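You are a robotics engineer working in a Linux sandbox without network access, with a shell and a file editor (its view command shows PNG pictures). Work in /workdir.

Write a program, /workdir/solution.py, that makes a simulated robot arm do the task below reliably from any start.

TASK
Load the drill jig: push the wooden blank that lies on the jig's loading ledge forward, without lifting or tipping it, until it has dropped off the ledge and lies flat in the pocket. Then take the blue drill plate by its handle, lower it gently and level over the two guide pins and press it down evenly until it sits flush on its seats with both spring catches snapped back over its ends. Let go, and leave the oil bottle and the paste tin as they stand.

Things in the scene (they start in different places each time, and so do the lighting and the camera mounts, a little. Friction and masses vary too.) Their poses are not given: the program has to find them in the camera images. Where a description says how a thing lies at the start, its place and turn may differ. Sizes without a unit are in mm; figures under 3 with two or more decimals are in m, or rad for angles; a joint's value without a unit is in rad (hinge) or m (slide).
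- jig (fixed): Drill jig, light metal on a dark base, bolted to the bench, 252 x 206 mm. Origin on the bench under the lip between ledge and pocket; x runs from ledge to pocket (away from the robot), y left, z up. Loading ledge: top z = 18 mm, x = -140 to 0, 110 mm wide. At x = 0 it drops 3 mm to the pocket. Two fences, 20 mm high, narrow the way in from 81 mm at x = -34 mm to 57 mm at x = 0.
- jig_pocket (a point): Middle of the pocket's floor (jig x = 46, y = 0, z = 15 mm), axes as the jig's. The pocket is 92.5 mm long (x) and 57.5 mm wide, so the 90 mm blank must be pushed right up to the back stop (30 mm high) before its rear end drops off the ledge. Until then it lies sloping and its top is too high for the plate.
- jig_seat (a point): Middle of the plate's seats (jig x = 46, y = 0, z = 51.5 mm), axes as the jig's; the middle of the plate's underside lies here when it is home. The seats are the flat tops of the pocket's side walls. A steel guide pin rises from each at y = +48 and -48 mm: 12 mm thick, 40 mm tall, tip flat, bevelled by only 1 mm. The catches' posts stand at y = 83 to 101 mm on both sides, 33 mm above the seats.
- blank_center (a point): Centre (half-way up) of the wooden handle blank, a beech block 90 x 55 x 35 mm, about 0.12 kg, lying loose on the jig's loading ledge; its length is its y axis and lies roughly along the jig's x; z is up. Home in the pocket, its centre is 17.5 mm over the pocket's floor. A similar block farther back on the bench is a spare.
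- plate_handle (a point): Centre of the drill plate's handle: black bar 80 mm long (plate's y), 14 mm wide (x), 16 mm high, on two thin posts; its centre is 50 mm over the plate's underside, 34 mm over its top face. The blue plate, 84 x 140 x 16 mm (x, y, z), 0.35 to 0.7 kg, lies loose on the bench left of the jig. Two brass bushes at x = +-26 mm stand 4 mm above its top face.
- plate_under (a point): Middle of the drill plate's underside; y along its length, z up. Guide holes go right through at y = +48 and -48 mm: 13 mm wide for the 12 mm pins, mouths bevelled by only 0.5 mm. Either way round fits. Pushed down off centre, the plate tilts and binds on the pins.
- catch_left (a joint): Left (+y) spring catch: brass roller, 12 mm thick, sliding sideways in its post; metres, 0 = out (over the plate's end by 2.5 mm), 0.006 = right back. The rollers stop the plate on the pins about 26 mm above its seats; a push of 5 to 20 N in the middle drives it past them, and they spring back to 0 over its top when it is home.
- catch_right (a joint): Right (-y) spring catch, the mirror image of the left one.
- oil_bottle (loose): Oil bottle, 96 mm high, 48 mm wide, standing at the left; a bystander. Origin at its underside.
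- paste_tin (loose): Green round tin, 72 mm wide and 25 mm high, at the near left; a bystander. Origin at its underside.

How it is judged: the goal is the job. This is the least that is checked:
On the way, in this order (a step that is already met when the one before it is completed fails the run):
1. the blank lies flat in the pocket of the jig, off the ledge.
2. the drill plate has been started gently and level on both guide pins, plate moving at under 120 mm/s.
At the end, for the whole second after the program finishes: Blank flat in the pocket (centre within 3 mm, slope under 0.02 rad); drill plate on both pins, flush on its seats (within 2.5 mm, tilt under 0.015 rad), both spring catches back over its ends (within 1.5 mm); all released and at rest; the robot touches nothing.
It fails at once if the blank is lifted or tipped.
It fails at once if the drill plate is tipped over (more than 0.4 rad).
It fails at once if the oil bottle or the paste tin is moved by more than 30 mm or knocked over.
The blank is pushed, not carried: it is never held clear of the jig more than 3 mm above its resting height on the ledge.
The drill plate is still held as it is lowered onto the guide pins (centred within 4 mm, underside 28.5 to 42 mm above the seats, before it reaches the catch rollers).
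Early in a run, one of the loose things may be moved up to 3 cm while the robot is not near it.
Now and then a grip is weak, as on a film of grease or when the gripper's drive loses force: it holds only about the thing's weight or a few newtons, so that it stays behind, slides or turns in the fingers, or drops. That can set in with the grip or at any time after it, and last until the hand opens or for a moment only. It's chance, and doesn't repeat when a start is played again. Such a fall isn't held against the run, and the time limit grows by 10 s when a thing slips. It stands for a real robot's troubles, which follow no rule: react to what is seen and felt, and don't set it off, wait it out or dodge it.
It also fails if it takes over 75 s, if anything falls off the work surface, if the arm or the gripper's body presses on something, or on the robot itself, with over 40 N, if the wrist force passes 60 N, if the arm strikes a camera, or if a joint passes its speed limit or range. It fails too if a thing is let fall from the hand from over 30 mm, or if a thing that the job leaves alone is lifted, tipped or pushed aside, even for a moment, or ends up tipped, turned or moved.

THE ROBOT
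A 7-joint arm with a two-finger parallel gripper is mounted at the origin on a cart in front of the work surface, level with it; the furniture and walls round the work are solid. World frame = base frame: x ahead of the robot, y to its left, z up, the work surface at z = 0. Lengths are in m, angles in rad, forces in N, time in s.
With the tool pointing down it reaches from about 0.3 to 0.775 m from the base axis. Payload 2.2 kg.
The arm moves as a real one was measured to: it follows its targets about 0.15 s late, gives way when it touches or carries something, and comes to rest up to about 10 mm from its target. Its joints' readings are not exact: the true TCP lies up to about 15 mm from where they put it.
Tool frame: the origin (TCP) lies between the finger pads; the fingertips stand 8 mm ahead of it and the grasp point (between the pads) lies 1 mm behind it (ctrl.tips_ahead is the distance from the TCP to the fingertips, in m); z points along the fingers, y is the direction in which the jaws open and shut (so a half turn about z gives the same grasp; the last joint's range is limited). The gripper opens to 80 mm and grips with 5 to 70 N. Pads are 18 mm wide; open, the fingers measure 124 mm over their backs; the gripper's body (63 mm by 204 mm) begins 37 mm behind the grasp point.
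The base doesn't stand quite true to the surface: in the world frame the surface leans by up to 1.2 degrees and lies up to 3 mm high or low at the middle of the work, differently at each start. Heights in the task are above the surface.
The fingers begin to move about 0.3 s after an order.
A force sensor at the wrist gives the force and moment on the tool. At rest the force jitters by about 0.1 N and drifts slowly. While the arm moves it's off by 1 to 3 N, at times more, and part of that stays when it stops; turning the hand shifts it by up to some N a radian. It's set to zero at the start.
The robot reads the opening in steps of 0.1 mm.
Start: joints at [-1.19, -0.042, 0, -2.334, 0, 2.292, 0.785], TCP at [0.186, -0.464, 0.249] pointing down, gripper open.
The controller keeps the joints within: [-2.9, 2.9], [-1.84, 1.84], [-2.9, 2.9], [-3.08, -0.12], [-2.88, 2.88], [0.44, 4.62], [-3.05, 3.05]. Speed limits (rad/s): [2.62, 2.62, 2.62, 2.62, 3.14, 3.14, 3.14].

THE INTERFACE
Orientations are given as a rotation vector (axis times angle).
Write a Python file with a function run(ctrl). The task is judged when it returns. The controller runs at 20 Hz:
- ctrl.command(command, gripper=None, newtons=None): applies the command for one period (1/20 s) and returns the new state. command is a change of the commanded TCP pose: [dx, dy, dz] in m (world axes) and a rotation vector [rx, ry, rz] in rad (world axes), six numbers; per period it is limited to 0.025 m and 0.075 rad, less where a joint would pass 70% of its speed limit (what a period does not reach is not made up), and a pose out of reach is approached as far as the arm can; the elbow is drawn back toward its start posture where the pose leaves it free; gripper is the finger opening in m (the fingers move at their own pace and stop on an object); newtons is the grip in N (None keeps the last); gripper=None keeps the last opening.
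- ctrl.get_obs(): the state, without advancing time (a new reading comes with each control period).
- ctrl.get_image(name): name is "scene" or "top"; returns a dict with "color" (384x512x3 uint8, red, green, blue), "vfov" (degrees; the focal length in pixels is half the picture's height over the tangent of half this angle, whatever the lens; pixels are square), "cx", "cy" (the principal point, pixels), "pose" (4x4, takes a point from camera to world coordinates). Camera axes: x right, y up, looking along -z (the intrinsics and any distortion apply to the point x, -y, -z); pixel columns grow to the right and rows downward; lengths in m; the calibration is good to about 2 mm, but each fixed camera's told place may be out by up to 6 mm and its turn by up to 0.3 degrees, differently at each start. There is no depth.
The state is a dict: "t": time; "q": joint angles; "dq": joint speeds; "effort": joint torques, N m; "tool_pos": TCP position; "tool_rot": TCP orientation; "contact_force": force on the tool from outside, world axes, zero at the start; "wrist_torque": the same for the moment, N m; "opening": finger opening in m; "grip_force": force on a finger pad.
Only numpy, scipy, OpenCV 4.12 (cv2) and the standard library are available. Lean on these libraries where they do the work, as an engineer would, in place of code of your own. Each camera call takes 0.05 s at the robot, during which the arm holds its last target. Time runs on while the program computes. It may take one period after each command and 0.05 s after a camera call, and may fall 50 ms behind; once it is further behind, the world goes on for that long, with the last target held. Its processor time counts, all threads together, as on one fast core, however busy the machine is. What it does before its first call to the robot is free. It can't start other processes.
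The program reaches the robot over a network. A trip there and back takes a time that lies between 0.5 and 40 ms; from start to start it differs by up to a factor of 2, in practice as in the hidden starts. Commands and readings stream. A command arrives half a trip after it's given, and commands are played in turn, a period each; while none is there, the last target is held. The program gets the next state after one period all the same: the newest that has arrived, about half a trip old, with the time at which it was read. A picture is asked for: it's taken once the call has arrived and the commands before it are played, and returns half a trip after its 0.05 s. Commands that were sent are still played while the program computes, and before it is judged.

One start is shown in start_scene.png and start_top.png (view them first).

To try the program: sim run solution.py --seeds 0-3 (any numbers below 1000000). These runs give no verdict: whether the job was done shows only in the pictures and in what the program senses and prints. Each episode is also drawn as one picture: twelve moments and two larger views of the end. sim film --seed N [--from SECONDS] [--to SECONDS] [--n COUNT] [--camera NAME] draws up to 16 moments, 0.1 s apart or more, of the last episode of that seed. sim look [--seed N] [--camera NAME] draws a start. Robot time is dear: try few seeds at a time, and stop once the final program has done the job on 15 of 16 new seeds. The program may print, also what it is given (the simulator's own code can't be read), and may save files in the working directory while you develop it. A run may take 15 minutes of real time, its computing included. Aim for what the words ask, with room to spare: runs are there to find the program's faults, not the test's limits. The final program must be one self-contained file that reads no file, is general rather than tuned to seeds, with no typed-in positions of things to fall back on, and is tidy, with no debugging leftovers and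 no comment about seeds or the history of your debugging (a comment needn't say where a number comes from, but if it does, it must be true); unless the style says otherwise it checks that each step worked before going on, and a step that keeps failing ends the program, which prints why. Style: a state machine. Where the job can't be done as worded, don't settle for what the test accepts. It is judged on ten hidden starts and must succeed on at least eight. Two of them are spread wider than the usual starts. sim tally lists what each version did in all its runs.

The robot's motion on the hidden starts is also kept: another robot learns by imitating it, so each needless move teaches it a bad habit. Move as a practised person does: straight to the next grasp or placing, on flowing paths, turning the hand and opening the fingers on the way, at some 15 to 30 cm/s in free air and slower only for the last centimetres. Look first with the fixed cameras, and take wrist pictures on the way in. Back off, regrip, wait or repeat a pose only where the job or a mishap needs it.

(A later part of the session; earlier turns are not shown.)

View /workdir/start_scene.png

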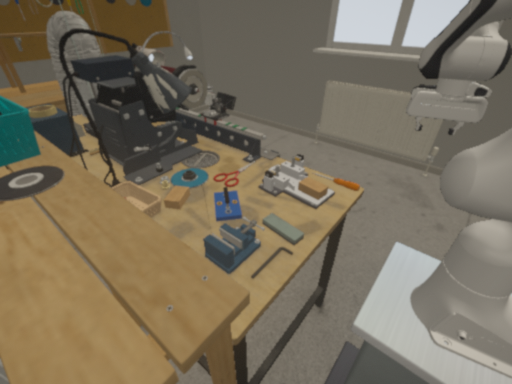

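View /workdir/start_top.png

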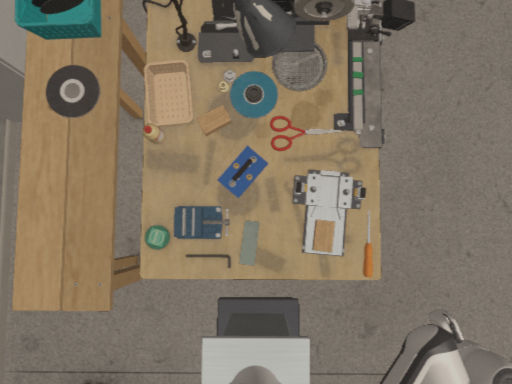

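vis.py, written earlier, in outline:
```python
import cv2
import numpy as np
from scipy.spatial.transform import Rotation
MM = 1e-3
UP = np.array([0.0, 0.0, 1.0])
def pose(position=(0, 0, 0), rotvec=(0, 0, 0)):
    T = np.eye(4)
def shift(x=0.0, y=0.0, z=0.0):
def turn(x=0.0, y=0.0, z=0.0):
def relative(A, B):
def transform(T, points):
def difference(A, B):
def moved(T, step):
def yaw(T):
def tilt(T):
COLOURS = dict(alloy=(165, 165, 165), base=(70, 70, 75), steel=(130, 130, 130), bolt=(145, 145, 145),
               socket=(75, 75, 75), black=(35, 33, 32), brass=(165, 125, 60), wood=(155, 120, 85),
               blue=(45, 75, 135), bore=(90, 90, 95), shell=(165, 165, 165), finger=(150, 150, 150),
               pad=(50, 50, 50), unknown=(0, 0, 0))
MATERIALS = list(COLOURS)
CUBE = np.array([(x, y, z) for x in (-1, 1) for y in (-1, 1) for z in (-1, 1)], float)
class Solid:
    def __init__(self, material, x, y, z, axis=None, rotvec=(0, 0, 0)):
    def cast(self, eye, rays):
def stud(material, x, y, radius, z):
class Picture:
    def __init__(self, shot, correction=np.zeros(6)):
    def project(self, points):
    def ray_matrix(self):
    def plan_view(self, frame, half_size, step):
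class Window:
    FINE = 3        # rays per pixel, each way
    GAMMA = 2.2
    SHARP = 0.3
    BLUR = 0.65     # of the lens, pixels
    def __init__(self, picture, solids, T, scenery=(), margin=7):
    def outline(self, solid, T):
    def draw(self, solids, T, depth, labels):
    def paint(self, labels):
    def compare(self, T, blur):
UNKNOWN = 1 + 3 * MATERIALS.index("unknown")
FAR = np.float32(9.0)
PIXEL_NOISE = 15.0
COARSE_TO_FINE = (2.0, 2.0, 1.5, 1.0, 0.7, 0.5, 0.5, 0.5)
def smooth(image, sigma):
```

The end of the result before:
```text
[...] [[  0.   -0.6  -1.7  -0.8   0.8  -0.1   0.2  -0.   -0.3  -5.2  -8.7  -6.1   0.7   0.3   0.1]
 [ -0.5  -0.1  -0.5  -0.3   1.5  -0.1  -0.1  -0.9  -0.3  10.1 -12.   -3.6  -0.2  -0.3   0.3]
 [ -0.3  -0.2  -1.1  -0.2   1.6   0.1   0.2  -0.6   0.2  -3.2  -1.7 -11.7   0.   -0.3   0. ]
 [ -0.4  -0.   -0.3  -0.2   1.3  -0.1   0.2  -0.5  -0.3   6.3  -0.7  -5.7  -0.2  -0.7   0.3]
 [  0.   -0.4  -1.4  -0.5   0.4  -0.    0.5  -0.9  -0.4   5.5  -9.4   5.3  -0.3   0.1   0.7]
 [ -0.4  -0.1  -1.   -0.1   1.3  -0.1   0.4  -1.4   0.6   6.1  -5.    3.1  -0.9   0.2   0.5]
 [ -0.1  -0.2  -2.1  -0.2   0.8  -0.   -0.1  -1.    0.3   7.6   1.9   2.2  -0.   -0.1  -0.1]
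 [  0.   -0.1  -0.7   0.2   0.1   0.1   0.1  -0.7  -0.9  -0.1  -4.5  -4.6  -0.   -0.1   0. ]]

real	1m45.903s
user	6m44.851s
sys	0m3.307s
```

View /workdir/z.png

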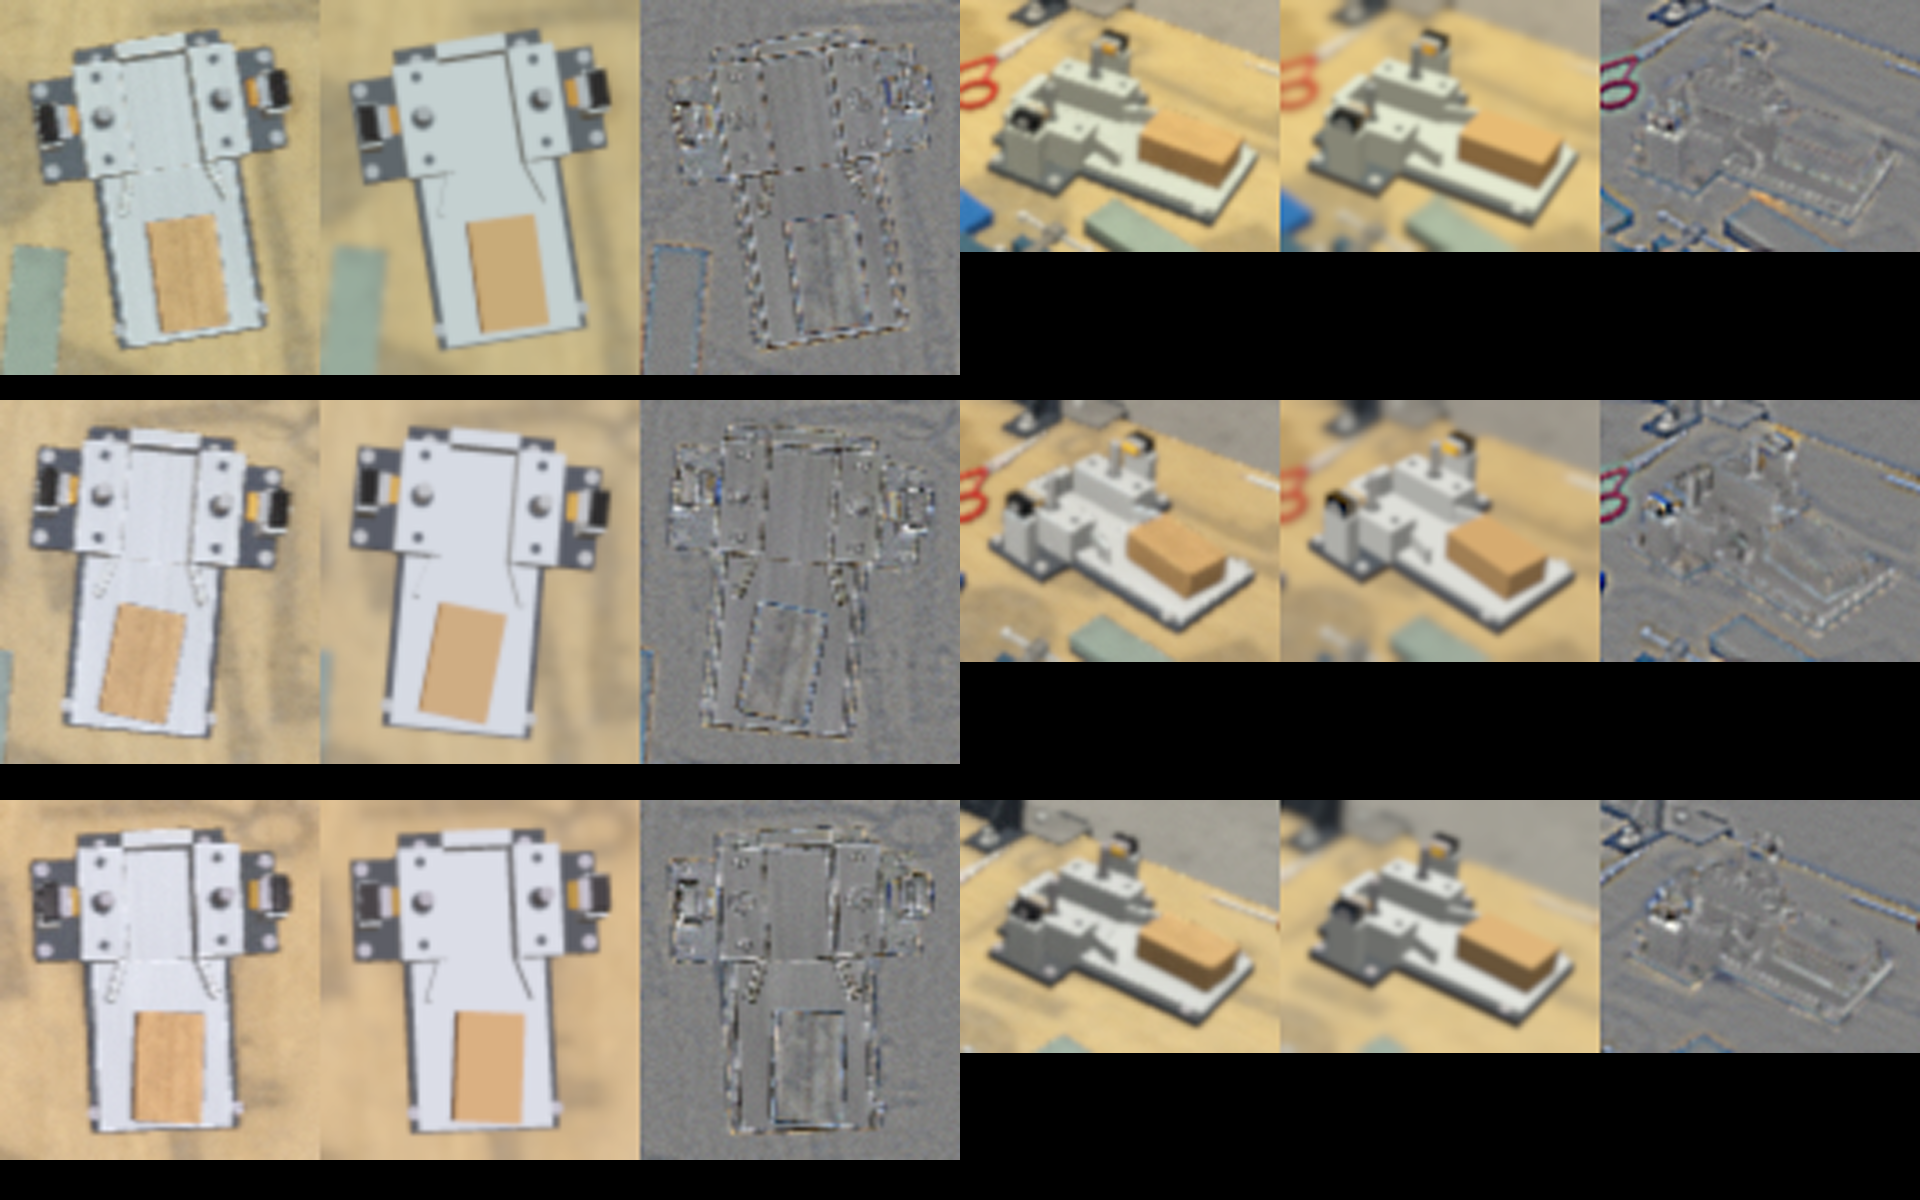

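```bash
cd /workdir; sed -n '1,/^# -* shapes/p' vis.py > probe.py; cat >> probe.py <<'E'
import pickle
def run(ctrl):
    o=ctrl.get_obs();C=[pose(o['tool_pos'],o['tool_rot'])];L=[];I=[]
    def snap(): I.append(({n:ctrl.get_image(n) for n in('top','scene')},ctrl.get_obs()))
    def step(T,g=None):
        o=ctrl.command(difference(T,C[0]),g);C[0]=T;L.append((T,o))
    def go(T,dur,g=None,hold=12):
        A=C[0];d=difference(T,A);n=int(dur*20)
        for k in range(1,n+1):
            s=k/n;step(moved(A,d*s**3*(10-15*s+6*s*s)),g)
        for k in range(hold):step(T)
    def P(x,y,z,a,lean=0):return pose((x,y,z),(0,0,a))@turn(y=-lean)@turn(x=np.pi)
    snap()
    go(P(.39,-.14,.09,0,.15),2.2,.012);snap()
    go(P(.385,-.12,.06,-.1,.15),1);snap()
    go(P(.53,-.13,.09,0,.25),2);snap()
    go(P(.62,.11,.10,1.4),2,.05);snap()
    go(P(.60,-.13,.155,1.5),2,.014);snap()
    for d in((.004,0,0),(-.004,0,0),(0,.004,0),(0,-.004,0),(0,0,-.004),(0,0,.004)):
        go(moved(C[0],np.r_[d,0,0,0]),.6,hold=8)
    go(moved(C[0],np.r_[0,0,0,0,0,-.02]),.6,hold=8)
    go(P(.60,-.13,.155,0),1.6,hold=0)
    go(P(.60,-.13,.155,-1.6),1.6);snap()
    pickle.dump((L,I),open('data/probe_%d.pkl'%int(abs(I[0][0]['top']['pose'][0,3])*1e7),'wb'))
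E
sim run probe.py --seeds 1-3; cat > t4.py <<'E'
from vis import *
import pickle,glob
np.set_printoptions(precision=1,suppress=True,linewidth=200)
L,I=pickle.load(open('data/probe_4465438.pkl','rb'))
for k,(T,o) in enumerate(L):
    if k%4==0: print(k,round(o['t'],2),T[:3,3]*1e3,difference(pose(o['tool_pos'],o['tool_rot']),T)*1e3,o['contact_force'],round(o['opening']*1e3,1))
for _,o in I:print(np.round(o['q'],2).tolist())
r=lambda a:cv2.resize(a,None,fx=3,fy=3,interpolation=cv2.INTER_CUBIC)
I=I[1:]
cv2.imwrite('z.png',np.vstack([np.hstack([r(s[n]['color'][y:y+170,x:x+210]) for s,o in I[j:j+3]]) for j,n,y,x in((0,'top',150,190),(0,'scene',70,180),(3,'top',110,170),(3,'scene',60,170))])[...,::-1])
E
python3 t4.py
```

View /workdir/z.png

```text
seed 1: ran (25.13 s)
  peaks (forces smoothed over 0.04 s; joint_speed as a share of its limit): {'wrist_N': 0.76, 'joint_speed': 0.46}
seed 2: ran (25.11 s)
  peaks (forces smoothed over 0.04 s; joint_speed as a share of its limit): {'wrist_N': 0.79, 'joint_speed': 0.46}
seed 3: ran (25.11 s)
  peaks (forces smoothed over 0.04 s; joint_speed as a share of its limit): {'wrist_N': 0.78, 'joint_speed': 0.46}
seed 1 drawn, picture: /workdir/pics/film_11_1.png
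seed 2 drawn, picture: /workdir/pics/film_11_2.png
seed 3 drawn, picture: /workdir/pics/film_11_3.png
3 run
0 0.16 [ 185.6 -463.4  248.6] [-0.  -0.   0.   0.   0.  -0.2] [-0.1  0.  -0. ] 80.5
4 0.36 [ 188.1 -459.5  246.7] [ -2.5  -3.9   1.9   1.2   1.7 -14.5] [-0.2 -0.3  0.1] 80.5
8 0.56 [ 198.1 -443.6  238.9] [ -9.2 -14.5   5.8  13.9  12.3 -62.1] [0.  0.2 0.7] 70.5
12 0.76 [ 217.7 -412.6  223.7] [ -14.9  -28.     8.1   32.7   33.  -114.3] [ 0.2 -1.4 -0.3] 50.7
16 0.96 [ 245.7 -368.3  202. ] [ -19.2  -38.9   10.8   40.4   48.8 -157.7] [-0.4 -0.5  2.1] 30.7
20 1.16 [ 279.1 -315.5  176.1] [ -21.6  -42.7   13.8   43.    54.5 -186.1] [-1.2 -1.4  0.8] 13.3
24 1.36 [ 313.6 -260.9  149.3] [ -22.9  -40.3   15.2   39.5   54.4 -192.5] [-1.  -0.7 -3.3] 12.1
28 1.56 [ 344.8 -211.6  125.1] [ -23.9  -32.6   19.4   27.2   46.1 -175.5] [ 0.   2.3 -0.8] 12.1
32 1.76 [ 368.8 -173.5  106.4] [ -21.   -23.2   18.1   18.1   36.5 -138.1] [ 1.2 -1.3 -0.5] 12.1
36 1.96 [ 383.6 -150.1   95. ] [-15.9 -12.6  11.3  14.5  27.7 -92.4] [-0.8  0.6  0.1] 12.1
40 2.16 [ 389.4 -140.9   90.5] [ -9.7  -3.    5.1  13.9  18.4 -51.8] [ 0.2  0.8 -0.1] 12.1
44 2.36 [ 390. -140.   90.] [ -4.7   2.4   2.   13.3  13.4 -25.1] [-0.1  0.6 -0.1] 12.1
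48 2.56 [ 390. -140.   90.] [ -4.2   2.3   1.9  12.   12.5 -18. ] [-0.  -0.   0.2] 12.1
52 2.76 [ 390. -140.   90.] [ -4.3   2.    1.9  10.9  12.8 -15.5] [ 0.1  0.2 -0.1] 12.1
56 3.08 [ 390. -140.   90.] [ -4.2   2.    1.8   9.6  13.3 -12.7] [ 0.  -0.1 -0. ] 12.1
60 3.27 [ 389.5 -137.9   86.9] [-3.7 -0.   4.8  9.2 13.5 -1.8] [-0.1 -0.1 -0.2] 12.1
64 3.48 [ 388.  -131.9   77.8] [-2.2 -4.3 11.2  9.3 14.3 31.3] [-0.4 -0.1  0.4] 12.1
68 3.67 [ 386.2 -124.7   67.1] [-1.6 -4.8 11.8 13.4 15.8 43. ] [-0.6 -1.3  0.7] 12.1
72 3.88 [ 385.1 -120.5   60.8] [-2.1 -1.4  6.5 15.  16.5 30.2] [-0.4  0.8  0.6] 12.1
76 4.08 [ 385. -120.   60.] [-2.2  1.   1.4 13.8 15.7 12.5] [ 0.6 -0.1 -0.5] 12.1
80 4.28 [ 385. -120.   60.] [-2.   0.5  1.  12.4 14.4  6.8] [0.1 0.1 0.2] 12.1
84 4.47 [ 385. -120.   60.] [-1.9  0.6  1.1 12.1 14.3  5.9] [-0.   0.3  0.3] 12.1
88 4.79 [ 385. -120.   60.] [-1.8  0.8  1.1 11.7 14.5  5.9] [0.1 0.2 0.3] 12.1
92 4.99 [ 387.3 -120.2   60.5] [-4.   1.1  0.6 11.5 15.9  4.5] [-0.1  0.  -0. ] 12.1
96 5.19 [ 396.4 -120.8   62.4] [-11.6   1.7  -0.5   9.9  18.8   0.5] [-0.   0.1 -0.7] 12.1
100 5.39 [ 413.7 -122.    65.9] [-18.4   0.8   0.6   4.1  13.3  -5.1] [-0.8  1.3 -0.6] 12.1
104 5.59 [ 437.4 -123.6   70.8] [-23.    0.7   1.5  -2.3   3.   -9.6] [-1.3  1.6  0.5] 12.1
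108 5.79 [ 464.3 -125.5   76.4] [-24.8   0.9   1.2  -5.7  -5.  -12.9] [ 0.2  0.7 -0.6] 12.1
112 5.99 [ 490.1 -127.2   81.7] [-23.7   0.7   1.5  -5.   -6.7 -15.6] [ 0.1  0.2 -0.5] 12.1
116 6.19 [ 510.9 -128.7   86.1] [-19.7   0.4   2.   -3.6  -8.6 -17.2] [-0.2  0.2  0.1] 12.1
120 6.39 [ 524.1 -129.6   88.8] [-13.5   0.    2.4  -2.  -11.2 -17.4] [-0.1  0.3 -1. ] 12.1
124 6.59 [ 529.5 -130.    89.9] [ -7.1  -0.4   2.4  -0.3 -13.8 -16.6] [ 0.2 -0.3 -0.1] 12.1
128 6.79 [ 530. -130.   90.] [ -3.3  -0.7   2.3   0.8 -15.  -16. ] [ 0.4  0.3 -0.1] 12.1
132 6.99 [ 530. -130.   90.] [ -3.   -0.6   2.    1.1 -14.8 -15.8] [-0.1  0.   0.2] 12.1
136 7.19 [ 530. -130.   90.] [ -3.   -0.5   2.    1.1 -14.7 -15.6] [0.2 0.  0.1] 12.1
140 7.51 [ 530. -130.   90.] [ -3.   -0.4   2.1   1.1 -14.8 -15.5] [ 0.   0.1 -0.1] 12.1
144 7.71 [ 531.4 -126.1   90.2] [ -4.3  -3.9   1.9   4.1 -17.8 -36.9] [-0.3 -0.1 -0.2] 12.1
148 7.91 [ 537.1 -111.1   90.8] [ -8.1 -13.4   1.6  12.8 -26.2 -97.4] [-1.4 -1.2  0.4] 22.0
152 8.11 [547.8 -82.6  92. ] [ -11.8  -22.3    1.8   25.   -37.  -168.9] [ 1.4 -0.3  2.3] 41.8
156 8.31 [562.5 -43.2  93.6] [ -15.   -28.5    2.4   36.8  -46.3 -229.5] [-0.6  0.9 -0.8] 49.9
160 8.51 [579.2   1.2  95.5] [ -17.   -30.6    3.3   44.2  -51.5 -262.2] [-0.  -0.7 -0.3] 50.0
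164 8.71 [595.2  44.   97.2] [ -17.3  -27.9    4.2   46.   -51.7 -258.1] [ 1.1 -0.1 -1.8] 50.0
168 8.91 [608.2  78.4  98.7] [ -15.4  -21.3    4.4   42.6  -46.6 -218.1] [-1.2  0.6  0.8] 50.0
172 9.11 [616.4 100.3  99.6] [ -11.4  -12.5    3.8   35.   -37.1 -152.4] [-0.4 -0.2  0.1] 50.0
176 9.31 [619.7 109.1 100. ] [ -6.8  -2.8   2.8  28.9 -24.9 -80.9] [0.5 0.5 0.3] 50.0
180 9.51 [620. 110. 100.] [ -3.4   1.5   1.9  23.2 -16.9 -32.8] [-0.5 -0.3 -0.2] 50.0
184 9.71 [620. 110. 100.] [ -2.2  -0.6   1.1  13.3 -17.3 -17.6] [ 0.2 -0.4  0. ] 50.0
188 9.91 [620. 110. 100.] [ -1.8  -1.3   0.4   4.4 -18.4 -11.1] [-0.4 -0.1  0. ] 50.0
192 10.22 [620. 110. 100.] [ -1.2  -1.4  -0.4   1.5 -17.4  -9.2] [-0.2  0.  -0.2] 50.0
196 10.43 [619.7 106.1 100.9] [ -0.7   2.2  -1.5   1.3 -16.9 -10.5] [-0.5  0.2 -0. ] 50.0
200 10.62 [618.4  91.1 104.3] [  1.4  11.6  -5.7   0.6 -15.2 -15.4] [-0.2  0.9 -0.5] 40.0
204 10.82 [616.   62.6 110.9] [  6.7  22.4 -11.5  -4.7 -16.1 -21.8] [-0.5  0.1 -0.1] 20.2
208 11.03 [612.8  23.2 119.9] [ 11.9  29.6 -13.3 -10.8 -17.9 -28.4] [-0.5  0.9  0.6] 14.1
212 11.22 [609.1 -21.2 130.1] [ 12.4  29.8 -13.3 -14.3 -16.6 -33.7] [ 0.1 -0.2  0.7] 14.0
216 11.43 [605.5 -64.  139.9] [ 11.1  26.4 -12.1 -16.2 -15.9 -34.6] [1.  1.2 0.7] 14.0
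220 11.62 [602.6 -98.4 147.8] [  9.2  19.4 -10.  -17.1 -15.5 -31.3] [ 0.6 -0.2 -1. ] 14.0
224 11.82 [ 600.8 -120.3  152.8] [  6.2  10.5  -8.1 -16.9 -15.4 -24.8] [-0.4 -1.2  0.5] 14.0
228 12.03 [ 600.1 -129.1  154.8] [  3.8   2.5  -6.1 -16.2 -15.7 -16.9] [-0.4 -0.3 -0.2] 14.0
232 12.22 [ 600. -130.  155.] [  3.3  -1.   -5.  -15.1 -15.6 -10.7] [ 0.1 -0.2 -0.1] 14.0
236 12.43 [ 600. -130.  155.] [  3.2  -0.9  -5.  -13.9 -15.4  -8.7] [-0.2  0.4 -0.1] 14.0
240 12.62 [ 600. -130.  155.] [  3.2  -0.9  -5.  -12.7 -15.5  -8.4] [-0.2  0.1  0. ] 14.0
244 12.94 [ 600. -130.  155.] [  3.1  -1.3  -5.  -11.4 -15.7  -8.7] [-0.3  0.1  0.1] 14.0
248 13.14 [ 601.4 -130.   155. ] [  1.7  -1.3  -5.  -10.9 -15.9  -8.7] [-0.2  0.2  0. ] 14.0
252 13.34 [ 603.6 -130.   155. ] [  0.3  -1.5  -4.  -10.4 -16.9  -8.9] [-0.2  0.1 -0.3] 14.0
256 13.54 [ 604. -130.  155.] [  0.9  -1.4  -2.8  -9.9 -17.4  -9.1] [-0.5  0.2  0.1] 14.0
260 13.74 [ 604. -130.  155.] [  1.   -1.3  -2.7  -9.9 -17.   -9.1] [-0.4  0.1 -0.1] 14.0
264 13.94 [ 604. -130.  155.] [  1.   -1.4  -2.7  -9.9 -16.9  -9.2] [-0.2  0.1 -0.1] 14.0
268 14.14 [ 602.6 -130.   155. ] [  2.3  -1.4  -2.7  -9.9 -16.7  -9.1] [-0.2  0.3  0.1] 14.0
272 14.34 [ 600.4 -130.   155. ] [  4.2  -1.7  -2.8  -9.8 -15.6  -9.1] [-0.1  0.4 -0.4] 14.0
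276 14.54 [ 600. -130.  155.] [  4.2  -2.1  -3.   -9.5 -14.3  -9.1] [-0.5  0.1 -0.1] 14.0
280 14.74 [ 600. -130.  155.] [  4.2  -2.1  -3.   -9.4 -14.1  -9. ] [-0.2  0.3  0.1] 14.0
284 14.94 [ 600. -130.  155.] [  4.2  -2.   -3.   -9.5 -14.   -9. ] [-0.2  0.2 -0.1] 14.0
288 15.14 [ 600.  -128.6  155. ] [  4.2  -3.3  -3.   -9.4 -14.   -8.9] [-0.1  0.3  0.1] 14.0
292 15.34 [ 600.  -126.4  155. ] [  4.5  -3.7  -3.1  -8.8 -13.9  -6.9] [-0.3  0.4  0.3] 14.0
296 15.54 [ 600. -126.  155.] [  4.9  -2.   -3.1  -8.4 -13.7  -4.1] [-0.4  0.3  0. ] 14.0
300 15.74 [ 600. -126.  155.] [  4.9  -2.1  -3.2  -8.7 -13.6  -4.6] [-0.3  0.3  0.3] 14.0
304 15.94 [ 600. -126.  155.] [  4.8  -2.3  -3.2  -8.7 -13.5  -5.2] [-0.3  0.3  0.3] 14.0
308 16.14 [ 600.  -127.4  155. ] [  4.8  -0.9  -3.2  -8.9 -13.5  -5.5] [-0.5  0.4  0.2] 14.0
312 16.34 [ 600.  -129.6  155. ] [  4.4  -0.4  -3.2  -9.9 -13.2  -7.9] [-0.1 -0.   0.5] 14.0
316 16.54 [ 600. -130.  155.] [  4.   -1.9  -3.2 -10.5 -13.   -9. ] [-0.4 -0.2  0. ] 14.0
320 16.74 [ 600. -130.  155.] [  4.   -2.1  -3.2 -10.3 -13.   -9. ] [-0.2  0.2  0.1] 14.0
324 16.94 [ 600. -130.  155.] [  4.   -2.   -3.2 -10.1 -13.1  -9. ] [-0.2  0.3  0.1] 14.0
328 17.14 [ 600.  -130.   153.6] [  4.   -2.   -1.9  -9.9 -13.1  -9. ] [-0.1  0.3 -0. ] 14.0
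332 17.34 [ 600.  -130.   151.4] [  3.6  -1.9  -0.1  -9.5 -12.1  -9. ] [-0.2  0.6  0.2] 14.0
336 17.54 [ 600. -130.  151.] [ 2.4 -1.7 -0.8 -8.9 -9.6 -9. ] [-0.1  0.3 -0.1] 14.0
340 17.74 [ 600. -130.  151.] [ 2.3 -1.7 -0.9 -8.8 -9.3 -9. ] [-0.1 -0.  -0. ] 14.0
344 17.94 [ 600. -130.  151.] [ 2.3 -1.7 -0.9 -8.8 -9.3 -9. ] [-0.2  0.1 -0. ] 14.0
348 18.14 [ 600.  -130.   152.4] [ 2.3 -1.7 -2.3 -8.8 -9.3 -9. ] [-0.2  0.2 -0. ] 14.0
352 18.34 [ 600.  -130.   154.6] [ 2.3 -1.7 -4.5 -8.8 -9.3 -9. ] [-0.1  0.2 -0.2] 14.0
356 18.54 [ 600. -130.  155.] [ 2.3 -1.7 -4.9 -8.7 -9.3 -9. ] [-0.3  0.1  0. ] 14.0
360 18.74 [ 600. -130.  155.] [ 2.3 -1.7 -4.9 -8.7 -9.3 -8.9] [-0.2  0.3  0.1] 14.0
364 18.94 [ 600. -130.  155.] [ 2.3 -1.7 -4.9 -8.8 -9.3 -8.9] [-0.2  0.2 -0. ] 14.0
368 19.14 [ 600. -130.  155.] [ 2.3 -1.7 -4.9 -8.7 -9.3 -2.3] [-0.3  0.1 -0. ] 14.0
372 19.34 [ 600. -130.  155.] [ 2.3 -1.8 -4.9 -7.8 -9.4  6.7] [-0.2  0.1  0. ] 14.0
376 19.54 [ 600. -130.  155.] [ 2.2 -1.9 -4.9 -6.7 -9.6  6.4] [-0.1  0.4 -0. ] 14.0
380 19.74 [ 600. -130.  155.] [ 2.2 -1.8 -4.9 -6.4 -9.6  6. ] [-0.3  0.2 -0. ] 14.0
384 19.94 [ 600. -130.  155.] [ 2.2 -1.8 -4.9 -6.4 -9.6  6.4] [-0.2  0.4 -0.1] 14.0
388 20.14 [ 600. -130.  155.] [ 2.2 -1.9 -4.9 -6.  -9.6 49. ] [ 0.   0.4 -0. ] 14.0
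392 20.34 [ 600. -130.  155.] [  2.1  -2.3  -5.   -4.4  -9.8 162.5] [ 0.1 -0.6  0. ] 14.0
396 20.54 [ 600. -130.  155.] [  2.1  -2.3  -5.   -4.7  -9.6 278.9] [-0.3  0.6 -1. ] 14.0
400 20.74 [ 600. -130.  155.] [  2.2  -2.3  -4.7  -6.7  -9.5 356.5] [0.5 0.9 0.6] 14.0
404 20.94 [ 600. -130.  155.] [  2.5  -2.3  -4.   -9.1 -10.1 382.6] [-0.4 -1.   0.2] 14.0
408 21.14 [ 600. -130.  155.] [  2.8  -2.5  -3.  -11.1 -11.7 318.5] [-0.9 -0.6 -0.1] 14.0
412 21.34 [ 600. -130.  155.] [  3.   -2.3  -2.3 -12.2 -12.6 202. ] [-0.1  0.4  0.2] 14.0
416 21.54 [ 600. -130.  155.] [  2.9  -2.3  -2.2 -12.2 -12.8 112.6] [-0.1  0.2 -0.2] 14.0
420 21.74 [ 600. -130.  155.] [  2.9  -2.4  -2.2 -12.3 -12.8 130.7] [-0.1  0.1  0.3] 14.0
424 21.94 [ 600. -130.  155.] [  2.9  -2.3  -2.2 -13.  -12.1 241.5] [ 0.  -0.8  0.4] 14.0
428 22.14 [ 600. -130.  155.] [  2.7  -2.7  -2.1 -13.  -11.1 366.5] [-0.3 -0.5  1.6] 14.0
432 22.34 [ 600. -130.  155.] [  2.3  -2.9  -1.4 -12.6  -9.7 462.5] [0.7 0.1 0.6] 14.0
436 22.54 [ 600. -130.  155.] [  1.8  -2.2  -0.7 -12.7  -8.3 513.1] [ 0.  -0.6 -0.1] 14.0
440 22.74 [ 600. -130.  155.] [  1.1  -2.   -0.1 -12.2  -7.7 461.4] [-0.3 -0.8  0.3] 14.0
444 22.94 [ 600. -130.  155.] [  0.8  -1.7   0.3 -12.1  -7.8 339. ] [-0.1 -0.3 -0.6] 14.0
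448 23.14 [ 600. -130.  155.] [  0.7  -1.6   0.3 -11.8  -8.1 241.6] [-0.2 -0.6  0.7] 14.0
452 23.34 [ 600. -130.  155.] [  0.7  -1.5   0.3 -11.6  -8.3 213.9] [ 0.1 -0.3  0.3] 14.0
456 23.54 [ 600. -130.  155.] [  0.9  -0.3  -0.1  -9.   -8.5 207.1] [-0.  -0.   0.3] 14.0
[-1.19, -0.04, 0.0, -2.34, -0.0, 2.29, 0.79]
[-0.6, 0.11, 0.27, -2.77, 0.17, 3.0, 0.3]
[-0.45, 0.21, 0.16, -2.78, 0.15, 3.11, 0.44]
[-0.41, 0.36, 0.16, -2.41, 0.09, 3.02, 0.45]
[-0.04, 0.56, 0.22, -1.93, -0.19, 2.48, -0.31]
[-0.27, 0.42, 0.06, -1.98, -0.05, 2.42, -0.89]
[0.01, 0.42, -0.23, -1.98, 0.14, 2.4, 1.88]
```

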